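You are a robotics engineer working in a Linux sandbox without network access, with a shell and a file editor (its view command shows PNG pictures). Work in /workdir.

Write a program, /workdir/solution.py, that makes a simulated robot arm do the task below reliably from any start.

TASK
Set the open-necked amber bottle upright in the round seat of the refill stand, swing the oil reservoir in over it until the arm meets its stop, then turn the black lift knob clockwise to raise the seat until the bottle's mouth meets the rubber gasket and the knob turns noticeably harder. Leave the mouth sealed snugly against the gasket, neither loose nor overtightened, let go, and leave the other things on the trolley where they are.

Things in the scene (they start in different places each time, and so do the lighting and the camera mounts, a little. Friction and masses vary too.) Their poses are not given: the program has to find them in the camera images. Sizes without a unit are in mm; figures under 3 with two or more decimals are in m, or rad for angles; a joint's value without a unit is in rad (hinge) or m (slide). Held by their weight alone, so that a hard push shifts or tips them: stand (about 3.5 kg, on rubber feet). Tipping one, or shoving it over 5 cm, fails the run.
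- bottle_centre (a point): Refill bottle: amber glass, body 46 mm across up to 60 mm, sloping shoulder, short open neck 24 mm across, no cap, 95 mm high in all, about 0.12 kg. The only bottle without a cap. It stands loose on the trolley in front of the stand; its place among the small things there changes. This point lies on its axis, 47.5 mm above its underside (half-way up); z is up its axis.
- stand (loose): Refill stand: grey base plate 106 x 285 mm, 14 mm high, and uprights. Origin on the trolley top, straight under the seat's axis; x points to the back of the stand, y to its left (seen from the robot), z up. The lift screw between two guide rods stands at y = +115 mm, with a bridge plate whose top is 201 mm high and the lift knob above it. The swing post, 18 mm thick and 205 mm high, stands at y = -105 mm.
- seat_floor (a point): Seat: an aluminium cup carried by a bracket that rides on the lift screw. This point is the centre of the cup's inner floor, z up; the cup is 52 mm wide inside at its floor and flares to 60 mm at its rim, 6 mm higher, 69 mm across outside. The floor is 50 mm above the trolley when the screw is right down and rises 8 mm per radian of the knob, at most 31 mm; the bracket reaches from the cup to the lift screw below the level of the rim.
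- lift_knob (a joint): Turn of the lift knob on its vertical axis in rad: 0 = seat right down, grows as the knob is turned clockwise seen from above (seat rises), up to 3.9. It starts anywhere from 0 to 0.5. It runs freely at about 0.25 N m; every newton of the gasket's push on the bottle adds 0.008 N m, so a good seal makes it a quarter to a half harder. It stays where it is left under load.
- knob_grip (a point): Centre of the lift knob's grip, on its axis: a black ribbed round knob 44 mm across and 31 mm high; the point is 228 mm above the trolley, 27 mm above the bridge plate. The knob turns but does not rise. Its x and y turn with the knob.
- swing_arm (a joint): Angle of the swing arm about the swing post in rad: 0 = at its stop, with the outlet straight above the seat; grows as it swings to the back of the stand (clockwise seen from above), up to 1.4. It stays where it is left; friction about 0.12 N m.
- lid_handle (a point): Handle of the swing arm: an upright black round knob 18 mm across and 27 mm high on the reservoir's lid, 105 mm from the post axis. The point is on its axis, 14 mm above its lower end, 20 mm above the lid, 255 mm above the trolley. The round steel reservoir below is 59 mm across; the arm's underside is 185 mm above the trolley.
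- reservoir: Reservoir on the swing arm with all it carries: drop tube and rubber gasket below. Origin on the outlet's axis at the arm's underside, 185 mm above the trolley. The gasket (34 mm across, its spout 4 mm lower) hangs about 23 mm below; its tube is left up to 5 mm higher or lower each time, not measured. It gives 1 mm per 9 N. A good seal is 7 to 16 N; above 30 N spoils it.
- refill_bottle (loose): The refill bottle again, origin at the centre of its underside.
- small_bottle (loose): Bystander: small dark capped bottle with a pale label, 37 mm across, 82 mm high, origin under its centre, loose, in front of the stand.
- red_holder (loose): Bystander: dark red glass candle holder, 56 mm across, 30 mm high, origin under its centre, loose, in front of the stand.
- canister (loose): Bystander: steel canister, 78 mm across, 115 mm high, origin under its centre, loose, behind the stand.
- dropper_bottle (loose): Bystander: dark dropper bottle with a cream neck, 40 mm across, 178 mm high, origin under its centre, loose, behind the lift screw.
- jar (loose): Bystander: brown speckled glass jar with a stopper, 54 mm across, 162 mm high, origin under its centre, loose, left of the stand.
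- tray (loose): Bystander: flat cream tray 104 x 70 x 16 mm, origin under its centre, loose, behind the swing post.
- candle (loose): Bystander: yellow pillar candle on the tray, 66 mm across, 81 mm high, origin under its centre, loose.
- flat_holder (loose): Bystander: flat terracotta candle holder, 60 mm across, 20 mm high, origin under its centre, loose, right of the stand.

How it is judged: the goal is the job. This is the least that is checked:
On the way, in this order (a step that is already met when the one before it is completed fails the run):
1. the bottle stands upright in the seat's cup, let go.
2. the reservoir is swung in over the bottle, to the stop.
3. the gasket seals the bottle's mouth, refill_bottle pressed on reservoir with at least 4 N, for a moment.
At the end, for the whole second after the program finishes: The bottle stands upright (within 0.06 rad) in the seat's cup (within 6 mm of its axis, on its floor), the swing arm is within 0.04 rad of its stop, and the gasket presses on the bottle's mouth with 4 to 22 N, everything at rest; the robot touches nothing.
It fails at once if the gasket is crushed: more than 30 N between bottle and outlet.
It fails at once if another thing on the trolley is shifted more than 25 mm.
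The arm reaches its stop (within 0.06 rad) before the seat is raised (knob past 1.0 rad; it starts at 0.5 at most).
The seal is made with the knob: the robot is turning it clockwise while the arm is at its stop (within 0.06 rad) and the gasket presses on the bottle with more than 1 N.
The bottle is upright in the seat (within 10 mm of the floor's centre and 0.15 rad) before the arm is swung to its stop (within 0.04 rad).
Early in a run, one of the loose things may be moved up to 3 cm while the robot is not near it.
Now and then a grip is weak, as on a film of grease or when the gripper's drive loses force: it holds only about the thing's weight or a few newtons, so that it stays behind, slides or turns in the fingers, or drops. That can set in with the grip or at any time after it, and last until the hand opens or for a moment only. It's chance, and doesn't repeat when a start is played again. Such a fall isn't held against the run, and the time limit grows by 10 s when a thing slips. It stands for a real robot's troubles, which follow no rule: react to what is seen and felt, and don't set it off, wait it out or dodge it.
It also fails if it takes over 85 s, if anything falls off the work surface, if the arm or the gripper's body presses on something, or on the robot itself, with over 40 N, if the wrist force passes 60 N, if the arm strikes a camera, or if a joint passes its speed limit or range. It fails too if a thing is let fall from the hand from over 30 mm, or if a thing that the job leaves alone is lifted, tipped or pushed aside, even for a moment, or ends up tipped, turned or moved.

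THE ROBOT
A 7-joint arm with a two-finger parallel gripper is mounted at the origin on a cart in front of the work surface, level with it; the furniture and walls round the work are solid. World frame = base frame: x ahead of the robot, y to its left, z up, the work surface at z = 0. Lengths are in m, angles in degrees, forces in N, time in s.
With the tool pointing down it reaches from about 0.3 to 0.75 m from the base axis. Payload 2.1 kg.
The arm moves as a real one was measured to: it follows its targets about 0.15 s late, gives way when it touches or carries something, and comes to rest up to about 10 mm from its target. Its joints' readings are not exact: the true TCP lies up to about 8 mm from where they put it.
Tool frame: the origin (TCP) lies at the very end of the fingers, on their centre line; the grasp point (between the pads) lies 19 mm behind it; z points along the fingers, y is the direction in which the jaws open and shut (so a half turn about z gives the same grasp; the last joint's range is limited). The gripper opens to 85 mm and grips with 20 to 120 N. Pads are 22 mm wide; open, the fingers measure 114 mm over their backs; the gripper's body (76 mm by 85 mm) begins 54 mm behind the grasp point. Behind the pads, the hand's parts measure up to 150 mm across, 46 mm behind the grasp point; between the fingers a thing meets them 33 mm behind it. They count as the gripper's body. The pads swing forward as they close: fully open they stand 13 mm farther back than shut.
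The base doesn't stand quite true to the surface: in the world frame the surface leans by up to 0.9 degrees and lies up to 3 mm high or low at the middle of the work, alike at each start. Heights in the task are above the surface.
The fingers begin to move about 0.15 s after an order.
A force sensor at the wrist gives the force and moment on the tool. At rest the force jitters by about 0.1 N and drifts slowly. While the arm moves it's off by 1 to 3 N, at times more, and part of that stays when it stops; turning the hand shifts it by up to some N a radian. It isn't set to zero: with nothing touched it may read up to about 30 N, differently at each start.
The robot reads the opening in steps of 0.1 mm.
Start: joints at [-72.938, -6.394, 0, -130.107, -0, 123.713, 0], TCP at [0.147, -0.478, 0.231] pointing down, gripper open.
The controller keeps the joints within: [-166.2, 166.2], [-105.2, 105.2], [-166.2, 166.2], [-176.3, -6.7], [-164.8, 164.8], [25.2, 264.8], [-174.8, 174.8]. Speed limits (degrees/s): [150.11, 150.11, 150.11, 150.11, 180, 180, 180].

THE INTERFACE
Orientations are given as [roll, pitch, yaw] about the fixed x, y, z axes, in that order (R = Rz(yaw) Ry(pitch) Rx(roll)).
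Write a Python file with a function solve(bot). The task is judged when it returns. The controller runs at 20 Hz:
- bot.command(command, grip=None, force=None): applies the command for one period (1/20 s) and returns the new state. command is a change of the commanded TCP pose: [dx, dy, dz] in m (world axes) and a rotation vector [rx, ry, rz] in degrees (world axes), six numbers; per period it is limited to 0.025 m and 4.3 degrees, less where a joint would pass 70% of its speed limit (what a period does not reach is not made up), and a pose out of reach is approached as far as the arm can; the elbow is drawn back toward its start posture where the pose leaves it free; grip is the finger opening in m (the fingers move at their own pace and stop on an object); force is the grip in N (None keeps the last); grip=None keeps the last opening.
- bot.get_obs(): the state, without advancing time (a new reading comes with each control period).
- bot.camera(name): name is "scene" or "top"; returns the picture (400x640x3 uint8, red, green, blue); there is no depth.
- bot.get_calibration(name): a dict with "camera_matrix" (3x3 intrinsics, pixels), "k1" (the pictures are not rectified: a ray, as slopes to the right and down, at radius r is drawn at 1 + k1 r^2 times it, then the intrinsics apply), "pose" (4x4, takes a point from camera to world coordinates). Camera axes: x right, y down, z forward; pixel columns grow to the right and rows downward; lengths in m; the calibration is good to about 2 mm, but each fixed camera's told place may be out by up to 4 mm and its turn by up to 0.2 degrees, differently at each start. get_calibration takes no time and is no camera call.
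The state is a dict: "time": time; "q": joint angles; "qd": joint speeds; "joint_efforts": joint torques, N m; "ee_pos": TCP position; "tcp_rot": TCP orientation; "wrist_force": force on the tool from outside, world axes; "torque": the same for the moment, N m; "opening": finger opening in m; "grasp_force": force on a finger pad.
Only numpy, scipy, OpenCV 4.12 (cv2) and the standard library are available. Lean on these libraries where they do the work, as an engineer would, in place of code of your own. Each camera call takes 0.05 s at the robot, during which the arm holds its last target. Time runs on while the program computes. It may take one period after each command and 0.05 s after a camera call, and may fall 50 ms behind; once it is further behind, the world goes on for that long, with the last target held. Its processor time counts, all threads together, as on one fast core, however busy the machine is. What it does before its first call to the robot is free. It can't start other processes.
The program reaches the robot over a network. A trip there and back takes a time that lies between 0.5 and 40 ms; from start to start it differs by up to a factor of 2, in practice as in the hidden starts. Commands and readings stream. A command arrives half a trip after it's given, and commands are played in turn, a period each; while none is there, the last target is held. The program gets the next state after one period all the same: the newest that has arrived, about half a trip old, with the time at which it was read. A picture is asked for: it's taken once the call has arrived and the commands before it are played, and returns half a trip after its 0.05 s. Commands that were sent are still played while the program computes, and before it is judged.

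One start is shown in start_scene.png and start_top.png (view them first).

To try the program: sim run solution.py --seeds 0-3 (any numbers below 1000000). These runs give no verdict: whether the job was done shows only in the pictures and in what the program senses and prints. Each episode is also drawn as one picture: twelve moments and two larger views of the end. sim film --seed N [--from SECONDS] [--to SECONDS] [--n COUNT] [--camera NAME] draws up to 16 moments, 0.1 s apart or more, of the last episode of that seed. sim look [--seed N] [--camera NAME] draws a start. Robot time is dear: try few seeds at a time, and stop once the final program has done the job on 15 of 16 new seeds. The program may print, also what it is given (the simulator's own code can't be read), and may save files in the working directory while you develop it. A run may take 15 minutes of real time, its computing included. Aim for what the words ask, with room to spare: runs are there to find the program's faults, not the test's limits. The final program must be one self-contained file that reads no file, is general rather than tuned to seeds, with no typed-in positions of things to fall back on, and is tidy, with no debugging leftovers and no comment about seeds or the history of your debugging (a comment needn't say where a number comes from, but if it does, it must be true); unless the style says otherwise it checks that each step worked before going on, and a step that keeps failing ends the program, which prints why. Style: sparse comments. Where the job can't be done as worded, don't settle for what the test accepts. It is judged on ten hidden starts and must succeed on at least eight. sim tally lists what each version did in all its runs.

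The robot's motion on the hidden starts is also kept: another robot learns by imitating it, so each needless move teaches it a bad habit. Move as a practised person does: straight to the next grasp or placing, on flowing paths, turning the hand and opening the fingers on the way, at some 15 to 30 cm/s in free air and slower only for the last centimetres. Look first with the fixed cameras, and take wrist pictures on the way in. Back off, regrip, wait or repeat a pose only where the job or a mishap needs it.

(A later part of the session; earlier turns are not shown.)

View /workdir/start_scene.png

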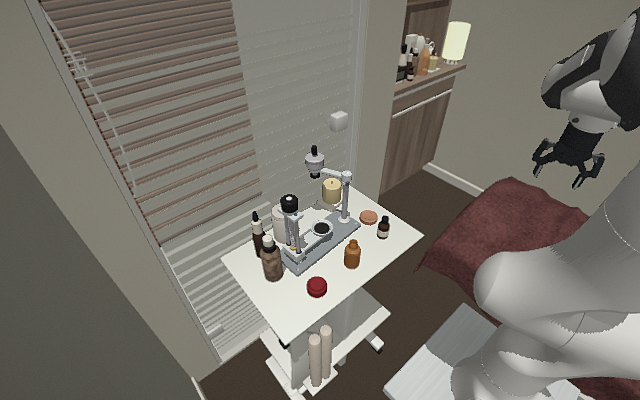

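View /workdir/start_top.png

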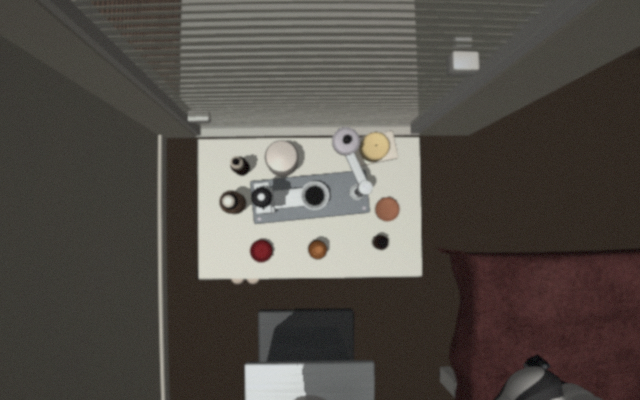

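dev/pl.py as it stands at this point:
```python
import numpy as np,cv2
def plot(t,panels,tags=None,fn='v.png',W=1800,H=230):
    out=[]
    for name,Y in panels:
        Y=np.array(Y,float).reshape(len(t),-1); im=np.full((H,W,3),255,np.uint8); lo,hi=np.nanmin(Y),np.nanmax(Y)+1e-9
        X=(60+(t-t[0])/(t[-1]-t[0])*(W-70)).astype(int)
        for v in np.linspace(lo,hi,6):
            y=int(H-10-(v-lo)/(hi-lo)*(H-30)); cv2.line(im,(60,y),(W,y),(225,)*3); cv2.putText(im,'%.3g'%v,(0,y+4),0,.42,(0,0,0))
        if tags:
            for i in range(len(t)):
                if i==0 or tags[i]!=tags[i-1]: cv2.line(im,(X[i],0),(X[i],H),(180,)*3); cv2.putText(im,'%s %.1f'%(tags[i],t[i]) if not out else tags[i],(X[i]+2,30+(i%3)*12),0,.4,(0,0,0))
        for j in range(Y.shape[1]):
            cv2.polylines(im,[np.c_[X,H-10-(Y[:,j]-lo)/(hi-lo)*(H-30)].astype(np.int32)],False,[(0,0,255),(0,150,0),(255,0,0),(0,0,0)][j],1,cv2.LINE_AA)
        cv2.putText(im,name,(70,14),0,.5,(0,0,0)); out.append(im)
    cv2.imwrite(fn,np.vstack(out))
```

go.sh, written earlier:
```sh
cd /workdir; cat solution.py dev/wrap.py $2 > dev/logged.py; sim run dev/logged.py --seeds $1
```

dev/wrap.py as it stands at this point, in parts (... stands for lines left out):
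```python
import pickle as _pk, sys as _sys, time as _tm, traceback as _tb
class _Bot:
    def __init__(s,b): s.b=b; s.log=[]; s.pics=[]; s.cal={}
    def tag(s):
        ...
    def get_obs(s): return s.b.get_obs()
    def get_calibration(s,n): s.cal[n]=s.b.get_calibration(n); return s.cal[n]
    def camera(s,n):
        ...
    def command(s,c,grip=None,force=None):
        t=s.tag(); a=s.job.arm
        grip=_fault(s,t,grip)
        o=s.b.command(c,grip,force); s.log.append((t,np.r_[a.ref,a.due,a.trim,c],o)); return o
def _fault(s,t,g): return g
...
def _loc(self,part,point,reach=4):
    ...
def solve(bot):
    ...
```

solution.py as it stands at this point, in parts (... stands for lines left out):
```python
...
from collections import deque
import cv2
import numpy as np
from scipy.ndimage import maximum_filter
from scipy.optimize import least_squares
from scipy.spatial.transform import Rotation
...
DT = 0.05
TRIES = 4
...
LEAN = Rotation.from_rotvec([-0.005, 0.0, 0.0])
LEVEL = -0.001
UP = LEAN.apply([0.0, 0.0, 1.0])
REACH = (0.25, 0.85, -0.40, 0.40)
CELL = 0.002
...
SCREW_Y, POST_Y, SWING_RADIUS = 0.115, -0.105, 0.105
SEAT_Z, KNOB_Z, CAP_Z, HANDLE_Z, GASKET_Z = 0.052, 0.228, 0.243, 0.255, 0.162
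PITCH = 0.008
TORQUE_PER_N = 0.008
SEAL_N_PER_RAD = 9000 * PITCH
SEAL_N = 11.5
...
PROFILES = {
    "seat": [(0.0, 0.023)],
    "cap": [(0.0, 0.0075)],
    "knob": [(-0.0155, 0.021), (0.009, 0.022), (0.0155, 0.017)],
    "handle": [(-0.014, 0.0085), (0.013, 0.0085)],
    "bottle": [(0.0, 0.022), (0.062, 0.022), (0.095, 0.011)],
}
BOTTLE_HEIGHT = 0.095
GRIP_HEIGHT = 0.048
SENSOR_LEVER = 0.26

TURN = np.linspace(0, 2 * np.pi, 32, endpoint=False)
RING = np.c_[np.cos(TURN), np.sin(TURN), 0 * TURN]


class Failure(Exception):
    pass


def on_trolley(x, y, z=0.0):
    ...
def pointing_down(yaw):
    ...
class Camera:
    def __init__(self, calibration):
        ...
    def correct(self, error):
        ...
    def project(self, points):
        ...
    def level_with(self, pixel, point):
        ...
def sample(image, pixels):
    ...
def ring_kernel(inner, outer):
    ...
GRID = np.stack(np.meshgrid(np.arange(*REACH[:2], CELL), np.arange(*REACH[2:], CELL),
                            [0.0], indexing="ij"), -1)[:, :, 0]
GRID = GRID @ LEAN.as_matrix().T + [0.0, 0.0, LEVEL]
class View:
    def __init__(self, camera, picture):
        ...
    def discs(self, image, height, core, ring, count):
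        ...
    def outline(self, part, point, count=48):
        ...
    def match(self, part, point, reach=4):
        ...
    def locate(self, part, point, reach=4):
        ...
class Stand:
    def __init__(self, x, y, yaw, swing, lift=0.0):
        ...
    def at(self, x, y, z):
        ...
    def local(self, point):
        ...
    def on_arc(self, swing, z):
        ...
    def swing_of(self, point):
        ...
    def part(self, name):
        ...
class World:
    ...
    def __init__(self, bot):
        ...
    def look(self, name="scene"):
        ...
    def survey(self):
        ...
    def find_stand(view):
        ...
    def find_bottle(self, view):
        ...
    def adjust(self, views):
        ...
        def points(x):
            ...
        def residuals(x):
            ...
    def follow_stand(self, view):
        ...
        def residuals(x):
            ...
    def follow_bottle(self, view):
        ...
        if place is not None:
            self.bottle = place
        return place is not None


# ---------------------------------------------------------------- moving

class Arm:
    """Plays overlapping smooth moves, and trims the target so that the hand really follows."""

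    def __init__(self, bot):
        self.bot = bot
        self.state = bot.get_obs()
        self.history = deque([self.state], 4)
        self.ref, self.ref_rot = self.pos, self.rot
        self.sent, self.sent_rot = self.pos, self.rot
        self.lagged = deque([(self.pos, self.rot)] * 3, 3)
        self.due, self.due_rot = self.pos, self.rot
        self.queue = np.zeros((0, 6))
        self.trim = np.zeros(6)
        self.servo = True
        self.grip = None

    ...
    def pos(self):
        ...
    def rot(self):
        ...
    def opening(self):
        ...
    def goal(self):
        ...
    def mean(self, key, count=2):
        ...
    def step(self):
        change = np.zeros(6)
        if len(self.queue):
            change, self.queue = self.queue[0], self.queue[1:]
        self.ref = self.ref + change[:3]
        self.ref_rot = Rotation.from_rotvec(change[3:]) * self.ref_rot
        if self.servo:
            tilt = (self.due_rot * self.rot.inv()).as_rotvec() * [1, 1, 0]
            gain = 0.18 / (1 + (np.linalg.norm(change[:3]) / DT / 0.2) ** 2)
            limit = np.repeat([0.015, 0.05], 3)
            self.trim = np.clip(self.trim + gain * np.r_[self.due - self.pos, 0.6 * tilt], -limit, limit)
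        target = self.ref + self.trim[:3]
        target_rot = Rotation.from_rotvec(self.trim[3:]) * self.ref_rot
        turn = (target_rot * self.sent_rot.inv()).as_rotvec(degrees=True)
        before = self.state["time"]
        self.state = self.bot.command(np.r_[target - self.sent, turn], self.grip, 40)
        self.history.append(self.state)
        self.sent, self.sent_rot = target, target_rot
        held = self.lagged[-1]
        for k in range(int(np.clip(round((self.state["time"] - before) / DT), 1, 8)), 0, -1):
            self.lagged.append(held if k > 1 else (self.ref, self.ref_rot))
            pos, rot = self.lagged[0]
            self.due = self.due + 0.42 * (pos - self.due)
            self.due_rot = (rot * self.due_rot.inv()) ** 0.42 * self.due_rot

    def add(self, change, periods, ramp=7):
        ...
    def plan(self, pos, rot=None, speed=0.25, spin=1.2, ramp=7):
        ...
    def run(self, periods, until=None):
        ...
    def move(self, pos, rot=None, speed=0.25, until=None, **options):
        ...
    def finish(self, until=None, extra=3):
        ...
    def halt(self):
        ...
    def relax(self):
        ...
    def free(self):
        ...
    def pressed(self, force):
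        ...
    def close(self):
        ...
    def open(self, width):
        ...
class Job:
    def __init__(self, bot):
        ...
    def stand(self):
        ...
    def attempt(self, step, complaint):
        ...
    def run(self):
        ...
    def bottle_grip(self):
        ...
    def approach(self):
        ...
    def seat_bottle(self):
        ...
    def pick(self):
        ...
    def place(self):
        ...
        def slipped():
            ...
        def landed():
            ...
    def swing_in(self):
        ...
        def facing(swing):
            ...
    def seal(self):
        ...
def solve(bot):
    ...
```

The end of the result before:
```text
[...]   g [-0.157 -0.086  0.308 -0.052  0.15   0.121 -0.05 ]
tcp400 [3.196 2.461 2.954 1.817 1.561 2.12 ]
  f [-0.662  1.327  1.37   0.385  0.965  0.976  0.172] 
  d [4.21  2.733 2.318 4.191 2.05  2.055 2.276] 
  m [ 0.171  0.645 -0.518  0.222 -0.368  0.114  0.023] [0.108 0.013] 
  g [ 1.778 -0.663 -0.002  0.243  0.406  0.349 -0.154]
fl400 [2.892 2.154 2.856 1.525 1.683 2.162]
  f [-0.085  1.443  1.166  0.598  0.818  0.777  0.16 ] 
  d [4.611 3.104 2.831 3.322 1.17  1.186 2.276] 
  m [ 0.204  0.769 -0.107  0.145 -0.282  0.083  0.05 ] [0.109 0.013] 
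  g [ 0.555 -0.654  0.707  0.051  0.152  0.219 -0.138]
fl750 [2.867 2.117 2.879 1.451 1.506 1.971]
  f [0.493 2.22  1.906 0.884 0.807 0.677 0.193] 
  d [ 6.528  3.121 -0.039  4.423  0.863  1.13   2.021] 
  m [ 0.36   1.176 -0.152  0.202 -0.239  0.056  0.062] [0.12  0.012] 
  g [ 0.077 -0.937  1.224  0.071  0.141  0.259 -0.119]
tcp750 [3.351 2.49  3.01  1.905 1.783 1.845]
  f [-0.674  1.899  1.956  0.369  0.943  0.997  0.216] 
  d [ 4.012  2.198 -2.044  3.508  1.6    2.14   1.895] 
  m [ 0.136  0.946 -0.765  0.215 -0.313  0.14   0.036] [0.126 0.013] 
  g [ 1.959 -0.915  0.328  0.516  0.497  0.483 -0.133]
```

```bash
cd /workdir; python3 - <<'E'
s=open('dev/ident.py').read()
s=s[:s.index('D=[]')]+'''
from scipy.ndimage import gaussian_filter1d as gf
W=np.r_[[1e3]*3,[57.3*2]*2,20]
for dl in (0,1,2):
  D=[]
  for O,p,r,ok in runs:
    t=np.array([o['time'] for o in O]); q=np.radians([o['q'] for o in O]); x=np.array([o['ee_pos'] for o in O])
    qd=np.gradient(q,t,axis=0)
    rr=R.from_euler('xyz',[o['tcp_rot'] for o in O],degrees=True); i=np.maximum(np.arange(len(t))-dl,0)
    e=np.c_[p[i]-x,(r[i]*rr.inv()).as_rotvec()]; J=np.array([jac(a,b) for a,b in zip(q,x)])
    h=np.zeros_like(q)
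    for k in range(1,len(q)): h[k]=np.clip(h[k-1]+(q[k]-q[k-1])/.001,-1,1)
    qdd=np.gradient(qd,t,axis=0); dt=np.diff(t,prepend=t[0]-.05); g=np.convolve(dt>.07,np.ones(7),'same')==0
    Jf=np.array([jac(a,fk(a)[-1][:3,3]+.107*fk(a)[-1][:3,2]) for a in q])
    m=ok&g&(np.abs(qd).max(1)>.02); D.append((e[m],J[m],Jf[m],qd[m],qdd[m],h[m]))
  e,J,Jf,qd,qdd,h=[np.concatenate(a) for a in zip(*D)]
  v=np.einsum('nij,nj->ni',J,qd); acc=np.einsum('nij,nj->ni',J,qdd); Kq=np.diag([40,30,50,25,35,25,10.])
  for name,JJ,kx in (('joint',J,0),('fl400',Jf,400),('fl750',Jf,750)):
   for sg,S in (('tanh',np.tanh(qd/.02)),('hyst',h)):
    Kx=np.diag([kx]*3+[15*(kx>0)]*3); C=J@np.linalg.inv(JJ.transpose(0,2,1)@Kx@JJ+Kq)
    X=np.concatenate([C*S[:,None],C*qd[:,None],C*qdd[:,None],v[...,None]],2)*W[:,None]
    A=X.reshape(-1,X.shape[2]); b=(e*W).ravel(); c=np.linalg.lstsq(A,b)[0]
    print(dl,name,sg,(b-A@c).reshape(-1,6).std(0)); 
    if kx: print('  f',c[:7],' d',c[7:14],' m',c[14:21],c[21:])
'''
open('dev/ident2.py','w').write(s)
E
python3 dev/ident2.py
```

```text
[ 0.   -0.    0.28  1.  ] [ 0.  0. -0.]
0 joint tanh [3.848 2.447 3.911 1.659 1.698 0.27 ]
0 joint hyst [3.997 2.384 3.844 1.58  1.867 0.243]
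0 fl400 tanh [3.155 2.322 4.21  1.186 1.107 0.605]
  f [1.147 1.608 0.813 0.786 1.386 0.726 0.038]  d [ 4.344  2.817  4.665  2.907 -1.465  1.646  0.724]  m [2.695 1.811 4.213 1.093 0.029 0.319 0.245] [0.105]
0 fl400 hyst [3.775 2.553 4.49  1.195 1.434 0.422]
  f [ 0.146  0.883 -0.142  0.092  0.681  0.233  0.013]  d [4.69  3.383 5.818 3.389 0.483 2.662 1.347]  m [3.241 1.867 4.033 1.072 0.063 0.357 0.149] [0.117]
0 fl750 tanh [3.161 2.325 4.48  1.107 1.073 0.311]
  f [1.909 2.532 1.347 1.148 1.413 0.684 0.33 ]  d [ 3.674  2.588  3.075  3.755 -1.379  1.444  1.513]  m [4.658 2.717 7.593 1.564 0.105 0.189 0.219] [0.117]
0 fl750 hyst [3.787 2.6   4.741 1.123 1.356 0.254]
  f [ 0.427  1.359 -0.097  0.076  0.662  0.237  0.295]  d [5.006 4.087 7.01  4.921 0.788 2.514 1.642]  m [5.333 2.775 7.123 1.526 0.151 0.236 0.18 ] [0.126]
1 joint tanh [3.154 1.903 3.093 1.581 1.481 0.25 ]
1 joint hyst [3.349 1.84  3.036 1.482 1.644 0.223]
1 fl400 tanh [2.35  1.795 2.812 1.146 0.982 0.558]
  f [0.929 1.266 0.742 0.699 1.307 0.807 0.105]  d [ 2.681  3.343  1.792  2.771 -1.179  1.495  0.428]  m [ 1.441  1.326  2.862  0.609 -0.088  0.142  0.187] [0.071]
1 fl400 hyst [2.841 1.966 3.116 1.089 1.213 0.357]
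  f [ 0.091  0.762 -0.09   0.175  0.668  0.357  0.112]  d [3.008 3.653 3.288 3.093 0.8   2.467 0.994]  m [ 1.986  1.385  2.7    0.606 -0.047  0.181  0.096] [0.081]
1 fl750 tanh [2.342 1.754 2.975 0.989 0.892 0.259]
  f [1.56  2.005 1.188 1.026 1.313 0.78  0.361]  d [ 1.245  3.607 -0.43   3.643 -0.998  1.271  1.293]  m [ 2.551  1.977  5.167  0.832 -0.037  0.05   0.125] [0.081]
1 fl750 hyst [2.817 1.95  3.255 0.962 1.093 0.195]
  f [ 0.364  1.178 -0.057  0.22   0.646  0.363  0.337]  d [2.352 4.587 3.602 4.463 1.133 2.294 1.402]  m [3.2   2.039 4.749 0.826 0.023 0.097 0.086] [0.088]
2 joint tanh [2.752 1.721 2.804 1.526 1.355 0.24 ]
2 joint hyst [2.936 1.641 2.769 1.399 1.481 0.214]
2 fl400 tanh [1.972 1.628 2.06  1.133 0.962 0.55 ]
  f [0.813 0.963 0.674 0.664 1.236 0.862 0.148]  d [ 1.333  3.889  0.108  2.516 -0.92   1.349  0.17 ]  m [ 0.513  0.907  1.983  0.229 -0.167 -0.007  0.147] [0.032]
2 fl400 hyst [2.266 1.702 2.321 1.01  1.077 0.348]
  f [ 0.097  0.661 -0.019  0.259  0.668  0.459  0.167]  d [1.723 3.933 1.542 2.753 0.983 2.24  0.717]  m [ 1.06   0.969  1.844  0.242 -0.115  0.031  0.059] [0.04]
2 fl750 tanh [1.968 1.579 2.103 0.943 0.858 0.248]
  f [1.373 1.54  1.048 0.987 1.228 0.846 0.383]  d [-0.701  4.6   -2.397  3.297 -0.626  1.108  1.08 ]  m [ 1.011  1.339  3.566  0.258 -0.138 -0.069  0.048] [0.042]
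2 fl750 hyst [2.22  1.648 2.352 0.856 0.938 0.182]
  f [0.387 1.026 0.019 0.368 0.645 0.466 0.364]  d [0.32  5.075 1.274 3.909 1.367 2.047 1.186]  m [ 1.651  1.406  3.203  0.277 -0.061 -0.023  0.01 ] [0.047]
```

```bash
cd /workdir; python3 - <<'E'
s=open('dev/ident.py').read()
s=s[:s.index('D=[]')]+'''
MS=[4.97,.65,3.23,3.59,1.23,1.67,.74+1.1]; COM=[(0,0,-.05),(0,-.03,0),(.028,.039,-.067),(-.053,.104,.027),(-.012,.041,-.038),(.06,-.014,-.01),(0,0,.13)]
def mass(q):
    F=fk(q); M=np.zeros((7,7))
    for i in range(7):
        J=jac(q,F[i,:3,:3]@COM[i]+F[i,:3,3]); J[:,i+1:]=0; M+=MS[i]*J[:3].T@J[:3]+[.01,.01,.025,.025,.025,.004,.007][i]*J[3:].T@J[3:]
    return M
if __name__=='__main__':
  segs=[]; H=.00625
  for O,p,r,ok in runs:
    t=np.array([o['time'] for o in O]); q=np.radians([o['q'] for o in O]); x=np.array([o['ee_pos'] for o in O]); qd=np.radians([o['qd'] for o in O])
    rr=R.from_euler('xyz',[o['tcp_rot'] for o in O],degrees=True); J=np.array([jac(a,b) for a,b in zip(q,x)])
    qc=q+np.einsum('nij,nj->ni',np.linalg.pinv(J),np.c_[p-x,(r*rr.inv()).as_rotvec()])
    for _ in range(2):
        for k in range(len(q)):
            F=fk(qc[k])[-1]; pp=F[:3,3]+.28*F[:3,2]; qc[k]+=np.linalg.pinv(jac(qc[k],pp))@np.r_[p[k]-pp,(r[k]*R.from_matrix(F[:3,:3]).inv()).as_rotvec()]
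    k=4
    while k<len(t)-36:
        if ok[k-2:k+33].all() and np.ptp(x[k:k+30],axis=0).max()>.004:
            ts=t[k]+np.arange(240)*H; idx=np.searchsorted(t,ts).clip(0,len(t)-1)
            it=lambda T,A,ts:np.array([np.interp(ts,T,a) for a in A.T]).T
            T2=np.c_[t-.049,t].ravel(); Q2=np.stack([np.vstack([qc[:1],qc[:-1]]),qc],1).reshape(-1,7)
            Ms={i:mass(q[i]) for i in set(idx)}
            Jf={i:jac(q[i],x[i]-.173*fk(q[i])[-1][:3,2]) for i in set(idx)}
            segs.append((it(T2,Q2,t[k]+np.arange(-32,240)*H),it(t,q,ts),qd[k],J[idx],np.array([Jf[i] for i in idx]),np.array([Ms[i] for i in idx]))); k+=22
        else: k+=1
  QC,Q,QD,J,JF,M=[np.array(a) for a in zip(*segs)]; print(len(segs))
  A=JF[:,:,:3].transpose(0,1,3,2)@JF[:,:,:3]; B=JF[:,:,3:].transpose(0,1,3,2)@JF[:,:,3:]
  W=np.r_[[1e3]*3,[57.3*2]*2,20]
  def sim(z):
    kx,kr,dx,dr,kq,dq,arm,dl,v0=np.exp(z[:9]); f=np.exp(z[9:16])
    K=kx*A+kr*B+kq*np.diag([40,30,50,25,35,25,10.]); D=dx*A+dr*B+dq*np.diag([4,6,5,5,3,2,1.]); MM=M+arm*np.eye(7)
    q=Q[:,0].copy(); v=QD.copy(); E=[]; n=min(dl/H,30); a=int(n); w=n-a
    for i in range(239):
        qc=(1-w)*QC[:,32+i-a]+w*QC[:,31+i-a]
        G=MM[:,i]+H*D[:,i]+H*np.eye(7)*(f/np.sqrt(v*v+v0*v0))[:,None]
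        v=np.linalg.solve(G,(MM[:,i]@v[...,None]+H*K[:,i]@(qc-q)[...,None]))[...,0]; q=q+H*v
        if i%8==7: E.append((J[:,i]@(q-Q[:,i+1])[...,None])[...,0]*W)
    return np.array(E)
  z0=np.log([400,15,37,2,1,1,.1,.04,.003,1,1,1,1,1,.7,.3])
  s=least_squares(lambda z:np.r_[sim(z).ravel(),(z-z0)*2],z0,diff_step=1e-3,max_nfev=25)
  print(np.exp(s.x),sim(s.x).reshape(-1,6).std(0),sim(z0).reshape(-1,6).std(0)); np.save('dev/z.npy',np.exp(s.x))
'''
open('dev/ident3.py','w').write(s)
E
time python3 dev/ident3.py
```

```text
[ 0.   -0.    0.28  1.  ] [ 0.  0. -0.]
23
[696.264  14.78   44.089   2.203   0.9     1.095   0.045   0.073   0.001   1.02    1.136   0.496   0.832   0.876   0.821   0.312] [0.76  0.773 0.756 0.216 0.277 0.085] [2.618 1.462 1.265 0.569 1.041 0.313]

real	0m9.387s
user	0m13.056s
sys	0m0.993s
```

```bash
cd /workdir; python3 - <<'E'
s=open('solution.py').read()
s=s.replace('''class Arm:
''','''def jacobians(q):
    """Of the TCP and of the flange."""
    frames, frame = [], np.eye(4)
    for (a, d, s), cos, sin in zip(LINKS, np.cos(q), np.sin(q)):
        c = 1 - abs(s)
        frame = frame @ [[cos, -sin, 0, a], [sin * c, cos * c, -s, -d * s],
                         [sin * s, cos * s, c, d * c], [0, 0, 0, 1]]
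        frames.append(frame[:3])
    axes, origins = np.array(frames).transpose(2, 0, 1)[2:]
    return [np.c_[np.cross(axes, origins[-1] + d * axes[-1] - origins), axes].T for d in (0.28, 0.107)]


def friction_lead(q, velocity):
    """How far the target must lead the hand to overcome the joints' friction."""
    tcp, flange = jacobians(q)
    stiffness = flange.T * HAND_STIFFNESS @ flange + np.diag(JOINT_STIFFNESS)
    friction = PP[0] * JOINT_FRICTION * np.tanh(np.linalg.pinv(tcp) @ velocity / PP[1])
    return tcp @ np.linalg.solve(stiffness, friction)


PP = [0.9, 0.02, 0.008, 0.06, 0.5, 3, 0.1]
class Arm:
''')
s=s.replace('''TURN = np''','''# The arm: links as (a, d, sine of the twist); stiffness and friction fitted to its recorded motion.
LINKS = [(0, 0.333, 0), (0, 0, -1), (0, 0.316, 1), (0.0825, 0, 1), (-0.0825, 0.384, -1), (0, 0, 1), (0.088, 0, 1)]
HAND_STIFFNESS = np.repeat([700.0, 15.0], 3)
JOINT_STIFFNESS = np.array([36.0, 27, 45, 22, 32, 22, 9])
JOINT_FRICTION = np.array([1.0, 1.1, 0.5, 0.8, 0.9, 0.8, 0.3])

TURN = np''',1)
s=s.replace('''            gain = 0.18 / (1 + (np.linalg.norm(change[:3]) / DT / 0.2) ** 2)''','''            gain = PP[3] / (1 + (np.linalg.norm(change[:3]) / DT / PP[6]) ** 2)''')
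s=s.replace('''        target = self.ref + self.trim[:3]
        target_rot = Rotation.from_rotvec(self.trim[3:]) * self.ref_rot
''','''        lead = self.trim.copy()
        if self.servo:
            coming = self.queue[0] if len(self.queue) else np.zeros(6)
            lead += friction_lead(np.radians(self.state["q"]), change / DT)
            lead[:3] += PP[2] * (coming - change)[:3] / DT ** 2
        target = self.ref + lead[:3]
        target_rot = Rotation.from_rotvec(lead[3:]) * self.ref_rot
''').replace("0.42 * (pos","PP[4] * (pos").replace("** 0.42","** PP[4]").replace("deque([(self.pos, self.rot)] * 3, 3)","deque([(self.pos, self.rot)] * PP[5], PP[5])")
open('solution.py','w').write(s)
i=open('dev/ident3.py').read()
open('dev/sur.py','w').write(i[:i.index('runs=[]')]+i[i.index('MS=['):i.index("if __name__")]+'''
class Sur:
    def __init__(s,fs=1,dl=.073):
        s.q=np.radians([-72.938,-6.394,0,-130.107,0,123.713,0]); s.q0=s.q.copy(); s.v=np.zeros(7); s.qc=s.q.copy(); s.t=0; s.p,s.r=s.pose(s.q); s.z=np.load('/workdir/dev/z.npy'); s.z[9:]*=fs; s.T=[-1]; s.Q=[s.q.copy()]; s.dl=dl
    def pose(s,q): F=fk(q)[-1]; return F[:3,3]+.28*F[:3,2],R.from_matrix(F[:3,:3])
    def get_obs(s):
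        p,r=s.pose(s.q); return dict(time=s.t,q=np.degrees(s.q),ee_pos=p,tcp_rot=r.as_euler('xyz',degrees=True),opening=.08,wrist_force=np.zeros(3),torque=np.zeros(3),grasp_force=0)
    def command(s,c,g=None,f=None):
        s.p=s.p+c[:3]; s.r=R.from_rotvec(c[3:],degrees=True)*s.r
        for _ in range(2):
            p,r=s.pose(s.qc); J=jac(s.qc,p); Ji=np.linalg.pinv(J); s.qc=s.qc+Ji@np.r_[s.p-p,(s.r*r.inv()).as_rotvec()]+.02*(np.eye(7)-Ji@J)@((s.q0-s.qc)*[0,0,1,0,0,0,0])
        s.T+=[s.t+.001,s.t+.05]; s.Q+=[s.Q[-1],s.qc]
        kx,kr,dx,dr,kq,dq,arm,_,v0=s.z[:9]; f=s.z[9:]; F=fk(s.q)[-1]; J=jac(s.q,F[:3,3]+.107*F[:3,2]); A=J[:3].T@J[:3]; B=J[3:].T@J[3:]
        K=kx*A+kr*B+kq*np.diag([40,30,50,25,35,25,10.]); D=dx*A+dr*B+dq*np.diag([4,6,5,5,3,2,1.]); M=mass(s.q)+arm*np.eye(7); H=.00625
        T=s.T[-9:]; Q=np.array(s.Q[-9:]); QC=np.array([np.interp(s.t+np.arange(8)*H-s.dl,T,a) for a in Q.T]).T
        for qc in QC:
            s.v=np.linalg.solve(M+H*D+H*np.diag(f/np.sqrt(s.v**2+v0**2)),M@s.v+H*K@(qc-s.q)); s.q=s.q+H*s.v
        s.t+=.05; return s.get_obs()
''')
E
cat > dev/tune.py <<'E'
import sys; sys.path.insert(0,'/workdir'); import solution as S; from sur import *; from pl import plot
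from multiprocessing import Pool
def trial(P,fs=1,by=-.14,draw=False,ramp=9):
    S.PP[:]=P; b=Sur(fs); a=S.Arm(b); L=[]; st=a.step; K=[]
    def step(): st(); L.append(np.r_[a.pos-a.due,(a.rot*a.due_rot.inv()).as_rotvec(degrees=True)[:2],a.pos[2]])
    a.step=step; V=np.array; m=lambda p,r=None,s=.25:a.move(V(p),r,s,ramp=ramp); key=lambda:K.append(a.pos-a.ref)
    a.move(V([.45,by,.135]),S.pointing_down(-.55),.3,ramp=11); m([.45,by,.068],None,.18); m([.45,by,.048],None,.07); a.finish(extra=3); key(); a.run(8)
    m([.45,by,.146],None,.22); m([.455,0,.146],None,.22); m([.57,0,.126],None,.2); a.finish(extra=3); key(); m([.57,0,.108],None,.05); m([.57,0,.1],None,.02); a.finish(); key(); a.run(8)
    m([.57,0,.292],S.pointing_down(.4),.28); m([.665,-.06,.292],None,.2); a.run(2); m([.665,-.06,.249],None,.1); a.finish(); key()
    m([.57,0,.249],S.pointing_down(1.57),.1); a.finish(); a.run(5); m([.57,0,.29],None,.2); m([.57,.115,.275],None,.2); m([.57,.115,.217],None,.1); a.finish(); key()
    L=V(L)
    if draw: plot(np.arange(len(L))*.05,[('err',L[:,:3]*1e3),('tilt',L[:,3:5]),('z',L[:,5])])
    return np.linalg.norm(K,axis=1)*1e3,np.sqrt((L[:,:3]**2).sum(1).mean())*1e3
def ev(P):
    r=[trial(P,fs,by) for fs,by in((.8,.14),(1.25,-.14))]; return P,np.mean([x[0] for x in r],0),np.mean([x[1] for x in r])
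if __name__=='__main__':
    B=[1.,.02,.008,.06,.6,3,.1]; C=[B]
    for i,vs in enumerate([(0,.8,1.2),(.01,.04),(0,.014),(0,.03,.1),(.45,.8),(2,4),(.05,.3)]):
        for v in vs: C.append(B[:i]+[v]+B[i+1:])
    for r in Pool(4).map(ev,C): print(*r)
    trial(B,draw=True)
E
OMP_NUM_THREADS=1 python3 dev/tune.py
```

View /workdir/v.png

```text
[1.0, 0.02, 0.008, 0.06, 0.6, 3, 0.1] [2.615 2.903 1.442 2.314 1.769] 6.450417282665623
[0, 0.02, 0.008, 0.06, 0.6, 3, 0.1] [2.68  3.826 1.929 2.768 3.237] 9.636302295864283
[0.8, 0.02, 0.008, 0.06, 0.6, 3, 0.1] [2.525 3.24  2.128 1.858 2.301] 7.071431569241506
[1.2, 0.02, 0.008, 0.06, 0.6, 3, 0.1] [2.807 2.481 1.731 2.357 1.834] 5.966152334604647
[1.0, 0.01, 0.008, 0.06, 0.6, 3, 0.1] [2.844 2.776 1.58  2.429 1.694] 6.407467761387217
[1.0, 0.04, 0.008, 0.06, 0.6, 3, 0.1] [2.389 3.248 2.059 2.24  1.877] 6.558473802025135
[1.0, 0.02, 0, 0.06, 0.6, 3, 0.1] [2.694 5.162 1.175 2.408 2.307] 6.5449321475749676
[1.0, 0.02, 0.014, 0.06, 0.6, 3, 0.1] [2.726 1.839 1.727 2.849 2.8  ] 7.6242440352598475
[1.0, 0.02, 0.008, 0, 0.6, 3, 0.1] [3.122 1.598 2.453 1.582 1.335] 6.404417145967556
[1.0, 0.02, 0.008, 0.03, 0.6, 3, 0.1] [2.007 2.354 1.646 2.126 1.604] 6.465699888647199
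[1.0, 0.02, 0.008, 0.1, 0.6, 3, 0.1] [4.42  3.312 1.207 2.574 1.448] 6.437888637756831
[1.0, 0.02, 0.008, 0.06, 0.45, 3, 0.1] [1.162 2.148 1.972 2.043 1.322] 4.729730344589172
[1.0, 0.02, 0.008, 0.06, 0.8, 3, 0.1] [4.013 3.749 1.253 2.607 2.487] 8.749589615515706
[1.0, 0.02, 0.008, 0.06, 0.6, 2, 0.1] [5.742 4.917 1.689 3.005 3.48 ] 12.263120686353972
[1.0, 0.02, 0.008, 0.06, 0.6, 4, 0.1] [1.086 2.103 2.263 2.193 1.903] 5.8109570117326435
[1.0, 0.02, 0.008, 0.06, 0.6, 3, 0.05] [1.767 2.779 1.604 1.543 2.027] 6.551454264804778
[1.0, 0.02, 0.008, 0.06, 0.6, 3, 0.3] [6.048 3.989 1.207 3.384 1.442] 6.411260958212312
```

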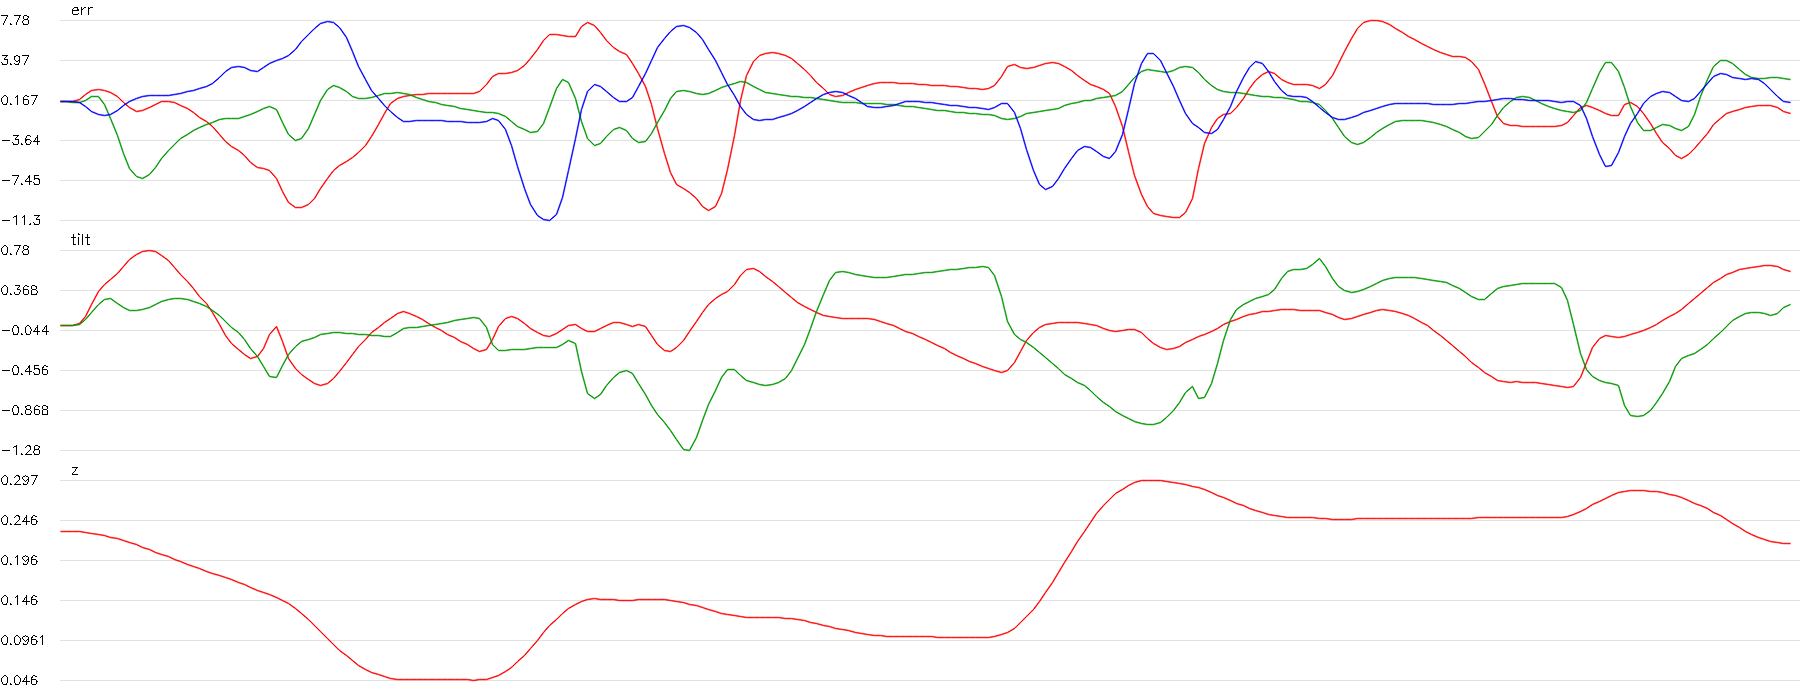

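```bash
cd /workdir; cat > dev/knob.py <<'E'
import pickle,glob,sys; from pl import *
from scipy.spatial.transform import Rotation as R
out=[]
for f in (['data/r%s.pkl'%i for i in sys.argv[1:]] or sorted(glob.glob('data/r*.pkl'))):
    log=pickle.load(open(f,'rb'))[1]; O=[l[2] for l in log if l[0] in('seal','turn_knob') and l[2]['grasp_force']>5]
    if len(O)<20: continue
    T=np.array([o['torque'] for o in O]); z=R.from_euler('xyz',[o['tcp_rot'] for o in O],degrees=True).apply([0,0,-1]); q=np.radians([o['q'][6] for o in O]); m=q>q[0]+.04
    plot(q[m]-q[0],[(f+' world(red) tool(green), span %.2f'%(q[-1]-q[0]),np.c_[T[:,2],(T*z).sum(1)][m])],W=900,H=220); out.append(cv2.imread('v.png'))
out+=[out[0]*0]*(len(out)%2)
cv2.imwrite('v.png',np.vstack([np.hstack(out[i:i+2]) for i in range(0,len(out),2)]))
E
python3 dev/knob.py
```

View /workdir/v.png

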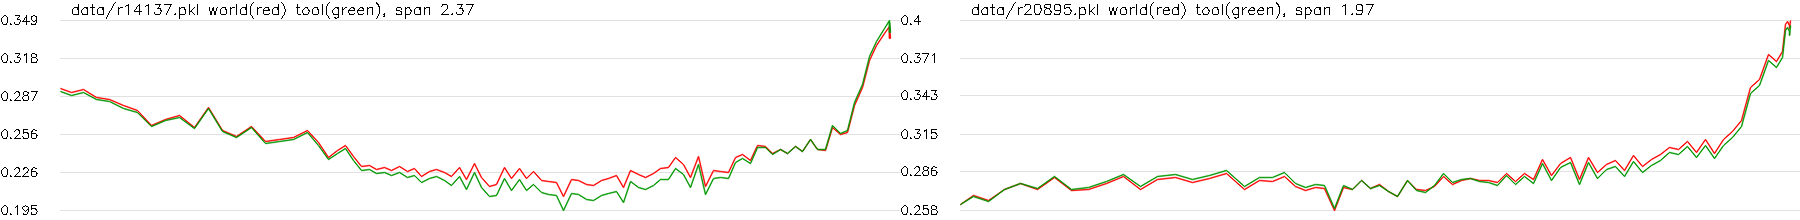

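```bash
cd /workdir; python3 - <<'E'
s=open('solution.py').read()
s=s[:s.index('def friction_lead')]+'''def friction_lead(q, velocity):
    """How far the target must lead the hand to overcome the joints' friction."""
    tcp, flange = jacobians(q)
    stiffness = flange.T * HAND_STIFFNESS @ flange + np.diag(JOINT_STIFFNESS)
    friction = JOINT_FRICTION * np.tanh(np.linalg.pinv(tcp) @ velocity / 0.02)
    return tcp @ np.linalg.solve(stiffness, friction)


def limited(vector, length):
    return vector * min(1.0, length / max(np.linalg.norm(vector), 1e-9))


class Arm:
    """Plays overlapping smooth moves, and leads the target so that the hand really follows."""

    def __init__(self, bot):
        self.bot = bot
        self.state = bot.get_obs()
        self.history = deque([self.state], 4)
        self.ref = self.sent = self.due = self.pos
        self.ref_rot = self.sent_rot = self.rot
        self.lagged = deque([self.pos] * 3, 3)
        self.queue = np.zeros((0, 6))
        self.trim = np.zeros(3)
        self.in_contact = False
        self.grip = None

    @property
    def pos(self):
        return np.array(self.state["ee_pos"])

    @property
    def rot(self):
        return Rotation.from_euler("xyz", self.state["tcp_rot"], degrees=True)

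    @property
    def wrist(self):
        return np.radians(self.state["q"][6])

    @property
    def opening(self):
        return self.state["opening"]

    @property
    def goal(self):
        return self.ref + self.queue[:, :3].sum(0)

    def mean(self, key, count=2):
        return np.mean([s[key] for s in list(self.history)[-count:]], 0)

    def advance(self):
        change, self.queue = self.queue[:1].sum(0), self.queue[1:]
        self.ref = self.ref + change[:3]
        self.ref_rot = Rotation.from_rotvec(change[3:]) * self.ref_rot
        self.lagged.append(self.ref)
        self.due = self.due + 0.45 * (self.lagged[0] - self.due)
        return change

    def step(self, ahead=0.0):
        miss = self.due - self.pos
        change = self.advance()
        coming = self.queue[:1].sum(0)
        lead = ahead * coming
        if not self.in_contact:
            gain = 0.05 / (1 + (np.linalg.norm(change[:3]) / DT / 0.06) ** 2)
            self.trim = limited(self.trim + gain * miss, 0.012)
            lead += friction_lead(np.radians(self.state["q"]), change / DT)
            lead[:3] += limited(0.008 * (coming - change)[:3] / DT ** 2, 0.008)
        shift = limited(self.ref + self.trim + lead[:3] - self.sent, 0.024)
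        turn = limited((Rotation.from_rotvec(lead[3:]) * self.ref_rot * self.sent_rot.inv()).as_rotvec(), 0.074)
        self.sent, self.sent_rot = self.sent + shift, Rotation.from_rotvec(turn) * self.sent_rot
        self.state = self.bot.command(np.r_[shift, np.degrees(turn)], self.grip, GRIP_FORCE)
        self.history.append(self.state)

    def add(self, steps):
        queue = np.zeros((max(len(steps), len(self.queue)), 6))
        queue[:len(steps)] += steps
        queue[:len(self.queue)] += self.queue
        self.queue = queue

    def plan(self, pos=None, rot=None, speed=0.25, spin=1.2, ramp=9):
        """Lay a move over those under way; returns the periods until it begins to slow."""
        shift = turn = np.zeros(3)
        if pos is not None:
            shift = pos - self.goal
        if rot is not None:
            turn = (rot * self.ref_rot.inv() * Rotation.from_rotvec(-self.queue[:, 3:].sum(0))).as_rotvec()
        periods = int(np.ceil(max(np.linalg.norm(shift) / speed, np.linalg.norm(turn) / spin, DT) / DT))
        weights = np.convolve(np.ones(periods), np.hanning(ramp + 2)[1:-1])
        self.add(np.outer(weights / weights.sum(), np.r_[shift, turn]))
        return periods

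    def run(self, periods, until=None):
        for _ in range(periods):
            self.step()
            if until and until():
                return True
        return False

    def move(self, pos, rot=None, speed=0.25, until=None, **options):
        """Returns as the move begins to slow, so that the next one blends into it."""
        stopped = self.run(self.plan(pos, rot, speed, **options), until)
        if stopped:
            self.halt()
        return stopped

    def finish(self, until=None, extra=2):
        stopped = self.run(len(self.queue) + extra, until)
        self.halt()
        return stopped

    def halt(self):
        self.queue = self.queue[:0]

    def touch(self):
        """From here on give way, and do not make up for what the hand lags."""
        if not self.in_contact:
            self.in_contact = True
            self.trim = self.sent - self.ref

    def relax(self):
        """Stop pressing: bring the target back to where the hand is."""
        self.halt()
        self.in_contact = True
        self.ref, self.trim = self.pos, np.zeros(3)

    def let_go(self, width):
        self.relax()
        self.grip = width
        self.run(20, lambda: self.opening > width - 0.008)
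        self.due = self.ref
        self.lagged.extend([self.ref] * 3)
        self.in_contact = False

    def close(self):
        self.grip = 0.0
        self.run(30, lambda: self.state["grasp_force"] > 15 or self.opening < 0.015)
        self.run(2)

    def pressed(self, force):
        """A test for whether the hand has since met something below it."""
        zero = self.mean("wrist_force", 4)[2]
        return lambda: self.mean("wrist_force")[2] - zero > force


class SealGauge:
    """Tells the gasket's push from how far the knob's torque has risen over its free run."""

    def __init__(self):
        self.samples = np.zeros((0, 2))
        self.free = None

    @property
    def angle(self):
        return self.samples[-1, 0] if len(self.samples) else 0.0

    def expected(self):
        if self.free is not None:
            return np.polyval(self.free, self.angle)
        return np.median(self.samples[-12:, 1])

    def push(self, angle, torque):
        """Takes a reading; the push in N over the last three, 0 while the knob runs free."""
        self.samples = np.vstack([self.samples, [angle, torque]])
        line = self.free
        if line is None:
            behind = angle - self.samples[:, 0]
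            window = self.samples[(behind > 0.1) & (behind < 0.65)]
            if len(window) < 8 or np.ptp(window[:, 0]) < 0.3:
                return 0.0
            line = np.polyfit(*window.T, 1)
        at, load = self.samples[-3:].mean(0)
        push = (load - np.polyval(line, at)) / TORQUE_PER_N
        self.free = line if push > (3.5 if self.free is None else 2.0) else None
        return 0.0 if self.free is None else push

    def shift(self, torque):
        self.samples[:, 1] += torque
        if self.free is not None:
            self.free = self.free + [0.0, torque]


# ---------------------------------------------------------------- the job

class Job:
    def __init__(self, bot):
        self.world = World(bot)
        self.world.survey()
        self.arm = Arm(bot)
        self.gauge = SealGauge()
        self.rise = 0.0

    @property
    def stand(self):
        return self.world.stand

    def run(self):
        self.arm.grip = 0.078
        self.go_over_bottle()
        self.attempt(self.seat_bottle, "the bottle could not be set in the seat")
        self.attempt(self.swing_in, "the reservoir would not swing to its stop")
        self.attempt(self.turn_knob, "the knob would not turn to a seal")
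        self.arm.move(self.arm.ref + 0.06 * UP, speed=0.2)
        self.arm.finish()
        self.check_result()

    @staticmethod
    def attempt(step, complaint):
        for _ in range(TRIES):
            if step():
                return
        raise Failure(complaint)

    def glance(self):
        """A scene picture in passing: the target runs ahead to bridge the wait for it."""
        self.arm.step(ahead=1.0)
        view = self.world.look()
        self.arm.advance()
        return view

    def hand(self, yaw):
        return pointing_down(self.stand.yaw + yaw)

    def go_over_bottle(self):
        arm, world = self.arm, self.world
        arm.plan(world.bottle + HOVER * UP, self.hand(BOTTLE_YAW), 0.28, ramp=13)
        if self.stand.local(world.bottle)[1] > 0.04:
            # Over this bottle the arm will hide the stand.
            arm.run(len(arm.queue) - 12, lambda: self.stand.local(arm.ref)[1] > -0.05)
            world.follow_stand(self.glance())
        arm.run(len(arm.queue) - 9)

    def seat_bottle(self):
        if not self.pick():
            return False
        return self.place()

    def pick(self):
        arm, world = self.arm, self.world
        view = self.glance()
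        if not world.follow_bottle(view):
            raise Failure("lost the bottle")
        arm.plan(world.bottle + HOVER * UP, self.hand(BOTTLE_YAW), 0.1, ramp=5)
        arm.step()
        world.follow_stand(view)
        arm.run(20, lambda: np.linalg.norm((arm.ref - world.bottle)[:2]) < 0.025)
        bump = arm.pressed(4.0)
        if (arm.move(world.bottle + 0.066 * UP, speed=0.17, until=bump)
                or arm.move(world.bottle + GRIP_HEIGHT * UP, speed=0.06, until=bump, ramp=7)
                or arm.finish(bump, extra=0)):
            arm.plan(arm.pos + 0.002 * UP, ramp=3)
        arm.close()
        return 0.042 < arm.opening < 0.048

    def place(self):
        arm, world = self.arm, self.world
        world.follow_bottle(world.look())
        in_hand = arm.rot.inv().apply(world.bottle - arm.pos)
        offset = arm.ref_rot.apply(in_hand)
        width = arm.opening

        def slipped():
            return arm.opening < width - 0.002

        seat = self.stand.part("seat")
        route = [world.bottle + 0.085 * UP]
        if abs(self.stand.local(world.bottle)[1]) > 0.04:
            route = [world.bottle + 0.1 * UP, self.stand.at(-0.11, 0, 0.098)]
        for point in route + [seat + 0.03 * UP]:
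            if arm.move(point - offset, speed=0.2, until=slipped):
                return self.after_slip()
        arm.run(4)
        arm.plan(seat + 0.016 * UP - offset, speed=0.04)
        if arm.run(8, slipped):
            return self.after_slip()
        view = self.glance()
        seen = view.locate("bottle", arm.pos + arm.rot.apply(in_hand), 6)
        if seen is not None:
            offset = arm.ref_rot.apply(arm.rot.inv().apply(seen - arm.pos))
        arm.step()
        world.follow_stand(view)
        seat = self.stand.part("seat")
        arm.move(seat + 0.012 * UP - offset, speed=0.04, ramp=5)
        down = arm.pressed(3.5)
        moment = arm.mean("torque", 4)

        def landed():
            if np.linalg.norm((arm.mean("torque") - moment)[:2]) > 0.15:
                arm.touch()
            return down()

        arm.move(seat - 0.02 * UP - offset, speed=0.022, until=landed, ramp=5)
        arm.let_go(0.064)
        world.bottle = seat
        if not world.follow_bottle(world.look()):
            raise Failure("lost the bottle")
        return np.linalg.norm(world.bottle - seat) < 0.0055

    def after_slip(self):
        self.arm.halt()
        self.arm.run(10)
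        raise Failure("slipped")

    def swing_in(self):
        arm, world = self.arm, self.world
        x, y, z = self.stand.local(arm.goal)
        periods = arm.plan(self.stand.at(x, y, 0.292), speed=0.26)
        waited = int(max(0.18 - z, 0) / 0.26 / DT)
        arm.run(waited + 2)
        arm.grip = 0.064
        arm.plan(rot=self.hand(np.pi / 2 - self.stand.swing))
        arm.run(periods - waited - 2)
        stand = self.stand
        arm.move(stand.on_arc(stand.swing, 0.292), speed=0.2)
        arm.run(2)
        bump = arm.pressed(5.0)
        if arm.move(stand.on_arc(stand.swing, 0.249), speed=0.11, until=bump) or arm.run(5, bump):
            return self.back_off()
        arm.grip = 0.028
        if arm.run(3, bump):
            return self.back_off()
        felt = self.push_to_stop()
        arm.let_go(0.046)

        arm.move(arm.ref + 0.044 * UP, speed=0.18)
        arm.grip = 0.08
        arm.move(stand.at(0, SCREW_Y, 0.28), self.hand(np.pi / 2), speed=0.22)
        arm.run(1)
        bump = arm.pressed(5.0)
        if arm.move(stand.at(0, SCREW_Y, 0.217), speed=0.12, until=bump) or arm.finish(bump, extra=0):
            stand.swing = 0.0
            return self.back_off()
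        view = world.look()
        handle = view.locate("handle", stand.on_arc(0.0, HANDLE_Z), 3)
        if handle is not None:
            stand.swing = stand.swing_of(handle)
        elif felt:
            stand.swing = 0.0
        return stand.swing < 0.03

    def back_off(self):
        arm = self.arm
        arm.move(arm.pos + 0.05 * UP, speed=0.15)
        arm.finish()
        self.world.follow_stand(self.world.look())
        return False

    def push_to_stop(self):
        """Lead the handle round between the pads; True once the stop is felt."""
        arm, stand = self.arm, self.stand
        zero = arm.mean("torque", 4)
        swings, rate = [stand.swing], 0.0
        while swings[-1] > -0.24:
            rate = min(rate + 0.2, 1.4, max(0.25, 3.5 * (swings[-1] - 0.01)))
            swings.append(swings[-1] - rate * DT)
        arm.add(np.diff([np.r_[stand.on_arc(a, 0), -a * UP] for a in swings], axis=0))
        pushes = []
        for swing in swings[1:]:
            arm.step()
            push = (zero - arm.mean("torque")) @ arm.rot.apply([1, 0, 0]) / SENSOR_LEVER
            if swing > 0.1:
                pushes.append(push)
                continue
            arm.touch()
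            if push > np.clip(np.median(pushes[-8:] or [1.2]), 0.7, 2.5) + 2.0:
                return True
        return False

    def turn_knob(self):
        arm, gauge = self.arm, self.gauge
        if arm.wrist > 1.5:
            before = arm.mean("torque", 4)[2]
            arm.move(None, Rotation.from_rotvec(2.0 * UP) * arm.ref_rot)
            arm.finish(extra=5)
            gauge.shift(arm.mean("torque", 4)[2] - before)
        zero = arm.mean("torque", 4)[2]
        arm.touch()
        arm.close()
        sealed = 0.038 < arm.opening < 0.05 and self.tighten(zero)
        arm.let_go(0.072)
        if not sealed:
            self.measure_rise()
            if self.free_turn() > 0.6:
                self.gauge = SealGauge()
        return sealed

    def free_turn(self):
        """How far the knob can turn before the mouth may meet even the lowest gasket."""
        return (GASKET_Z - 0.006 - BOTTLE_HEIGHT - SEAT_Z - self.stand.lift - self.rise) / PITCH

    def measure_rise(self):
        view = self.world.look()
        pixel = view.match("bottle", self.world.bottle + self.rise * UP, 7)
        if pixel is None:
            raise Failure("the bottle is no longer upright in the seat")
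        low, high = view.camera.project(self.world.bottle + np.outer([0.0, 0.02], UP))
        self.rise = 0.02 * (pixel - low) @ (high - low) / np.sum((high - low) ** 2)

    def tighten(self, zero):
        """Turn the gripped knob; True at a snug seal, False if it slips or the wrist runs out."""
        arm, gauge = self.arm, self.gauge
        start, before, fast = arm.wrist, gauge.angle, self.free_turn() - 0.15
        sent = rate = push = 0.0
        contact = None
        for _ in range(400):
            turned = arm.wrist - start
            rate = min(rate + 0.2, 0.8 if sent < fast else 0.4)
            change = rate * DT
            if push:
                left = (SEAL_N - push) / SEAL_N_PER_RAD
                if left < 0.012:
                    return True
                change = np.clip(gauge.samples[-3:, 0].mean() - before + left + 0.024 - sent, -0.01, change)
                contact = turned if contact is None else contact
                if turned > contact + 0.22:
                    gauge.free = gauge.free if before == 0 else None
                    return False
            elif arm.wrist > 2.8:
                return False
            sent += change
            # The target drifts to the hand, so that the knob's own axis guides it.
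            arm.add([np.r_[0.15 * (arm.pos - arm.sent), -change * UP]])
            arm.step()
            turned = arm.wrist - start
            if turned < 0.04:
                continue
            torque = arm.mean("torque")[2]
            if torque - zero < 0.1 or len(gauge.samples) > 5 and torque < gauge.expected() - 0.05:
                gauge.samples = gauge.samples[:-2]
                return push > 8.0
            push = gauge.push(before + turned, arm.state["torque"][2])
            contact = contact if push else None
        return False

    def check_result(self):
        self.measure_rise()
        mouth = SEAT_Z + self.stand.lift + self.rise + BOTTLE_HEIGHT
        if abs(mouth - GASKET_Z - 0.001) > 0.008:
            raise Failure(f"the knob turned harder, but the mouth is {mouth * 1000:.0f} mm up, not at the gasket")


def solve(bot):
    try:
        Job(bot).run()
    except Failure as failure:
        print("Stopped:", failure)
'''
s=s.replace("GRIP_HEIGHT = 0.048\n","GRIP_HEIGHT = 0.048\nHOVER = 0.135\nBOTTLE_YAW = -0.55\nGRIP_FORCE = 40\n").replace("np.array([1.0, 1.1, 0.5, 0.8, 0.9, 0.8, 0.3])","np.array([1.0, 1.15, 0.5, 0.85, 0.9, 0.8, 0.3])")
open('solution.py','w').write(s)
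w=open('dev/wrap.py').read()
w=w.replace("    _pk.dump(","""    j=B.job
    try:
        g=j.gauge; S=g.samples; PROFILES['gasket']=[(0,.017),(.006,.017)]
        v=View(w.cameras['scene'],B.pics[1][3]); p0=B.stand0.on_arc(B.stand0.swing,.162); px=v.match('gasket',p0,3); lo,hi=v.camera.project(p0+np.outer([0,.02],UP))
        gz=np.nan if px is None else 162+20*(px-lo)@(hi-lo)/np.sum((hi-lo)**2)
        print('   turned %.2f push %.1f mouth(vision) %.1f mouth(turn) %.1f gasket %.1f swing %.3f'%(S[-1,0],(S[-3:,1]-np.polyval(g.free,S[-3:,0])).mean()/.008,147+1e3*(s.lift+j.rise),147+1e3*s.lift+8*S[-1,0],gz,s.swing))
    except Exception as e: print('   no seal data',e)
    _pk.dump(""").replace("t=s.tag(); a=s.job.arm","t=s.tag(); a=s.job.arm\n        if not s.log: k=s.job.stand; s.stand0=Stand(k.x,k.y,k.yaw,k.swing)")
open('dev/wrap.py','w').write(w)
E
rm data/r*.pkl; bash dev/go.sh 3-6
```

```text
seed 3: ran (24.05 s, 0.45 s of it while the program computed)
  peaks (forces smoothed over 0.04 s; joint_speed as a share of its limit): {'wrist_N': 8.15, 'joint_speed': 0.41}
  printed:
    id 09956 3.3 bottle [ 0.1 -0.6]; 5.1 bottle [-0.7 -3.3]; 7.7 bottle [-1.1  3.1]; 9.2 bottle [ 3.5 -0. ]
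       turned 2.36 push 11.2 mouth(vision) 165.0 mouth(turn) 166.0 gasket 164.6 swing -0.001
seed 4: ran (21.62 s, 0.37 s of it while the program computed)
  peaks (forces smoothed over 0.04 s; joint_speed as a share of its limit): {'wrist_N': 7.82, 'joint_speed': 0.42}
  printed:
    id 77066 2.4 bottle [ 0.2 -0.7]; 4.3 bottle [-3.2 -4.2]; 7.0 bottle [1.6 0.7]; 8.3 bottle [ 3.1 -2.5]
       turned 1.81 push 11.5 mouth(vision) 162.6 mouth(turn) 162.3 gasket 162.9 swing -0.001
seed 5: ran (21.73 s, 0.3 s of it while the program computed)
  peaks (forces smoothed over 0.04 s; joint_speed as a share of its limit): {'wrist_N': 8.11, 'joint_speed': 0.41}
  printed:
    Stopped: the knob would not turn to a seal
    id 20539 2.9 bottle [-0.6 -0.6]; 4.7 bottle [ 0.5 -3.3]; 6.5 bottle [-1.5  2.9]; 7.8 bottle [ 2.8 -2. ]
       no seal data iteration over a 0-d array
seed 6: ran (21.47 s, 0.28 s of it while the program computed)
  peaks (forces smoothed over 0.04 s; joint_speed as a share of its limit): {'wrist_N': 8.47, 'joint_speed': 0.4}
  printed:
    Stopped: the knob would not turn to a seal
    id 33832 2.7 bottle [-0.1 -0. ]; 4.5 bottle [-1.6 -1.2]; 6.3 bottle [1. 1.]; 7.7 bottle [ 3.8 -1.6]
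       no seal data iteration over a 0-d array
seed 3 drawn, picture: /workdir/pics/film_19_3.png
seed 4 drawn, picture: /workdir/pics/film_19_4.png
seed 5 drawn, picture: /workdir/pics/film_19_5.png
seed 6 drawn, picture: /workdir/pics/film_19_6.png
4 run
```

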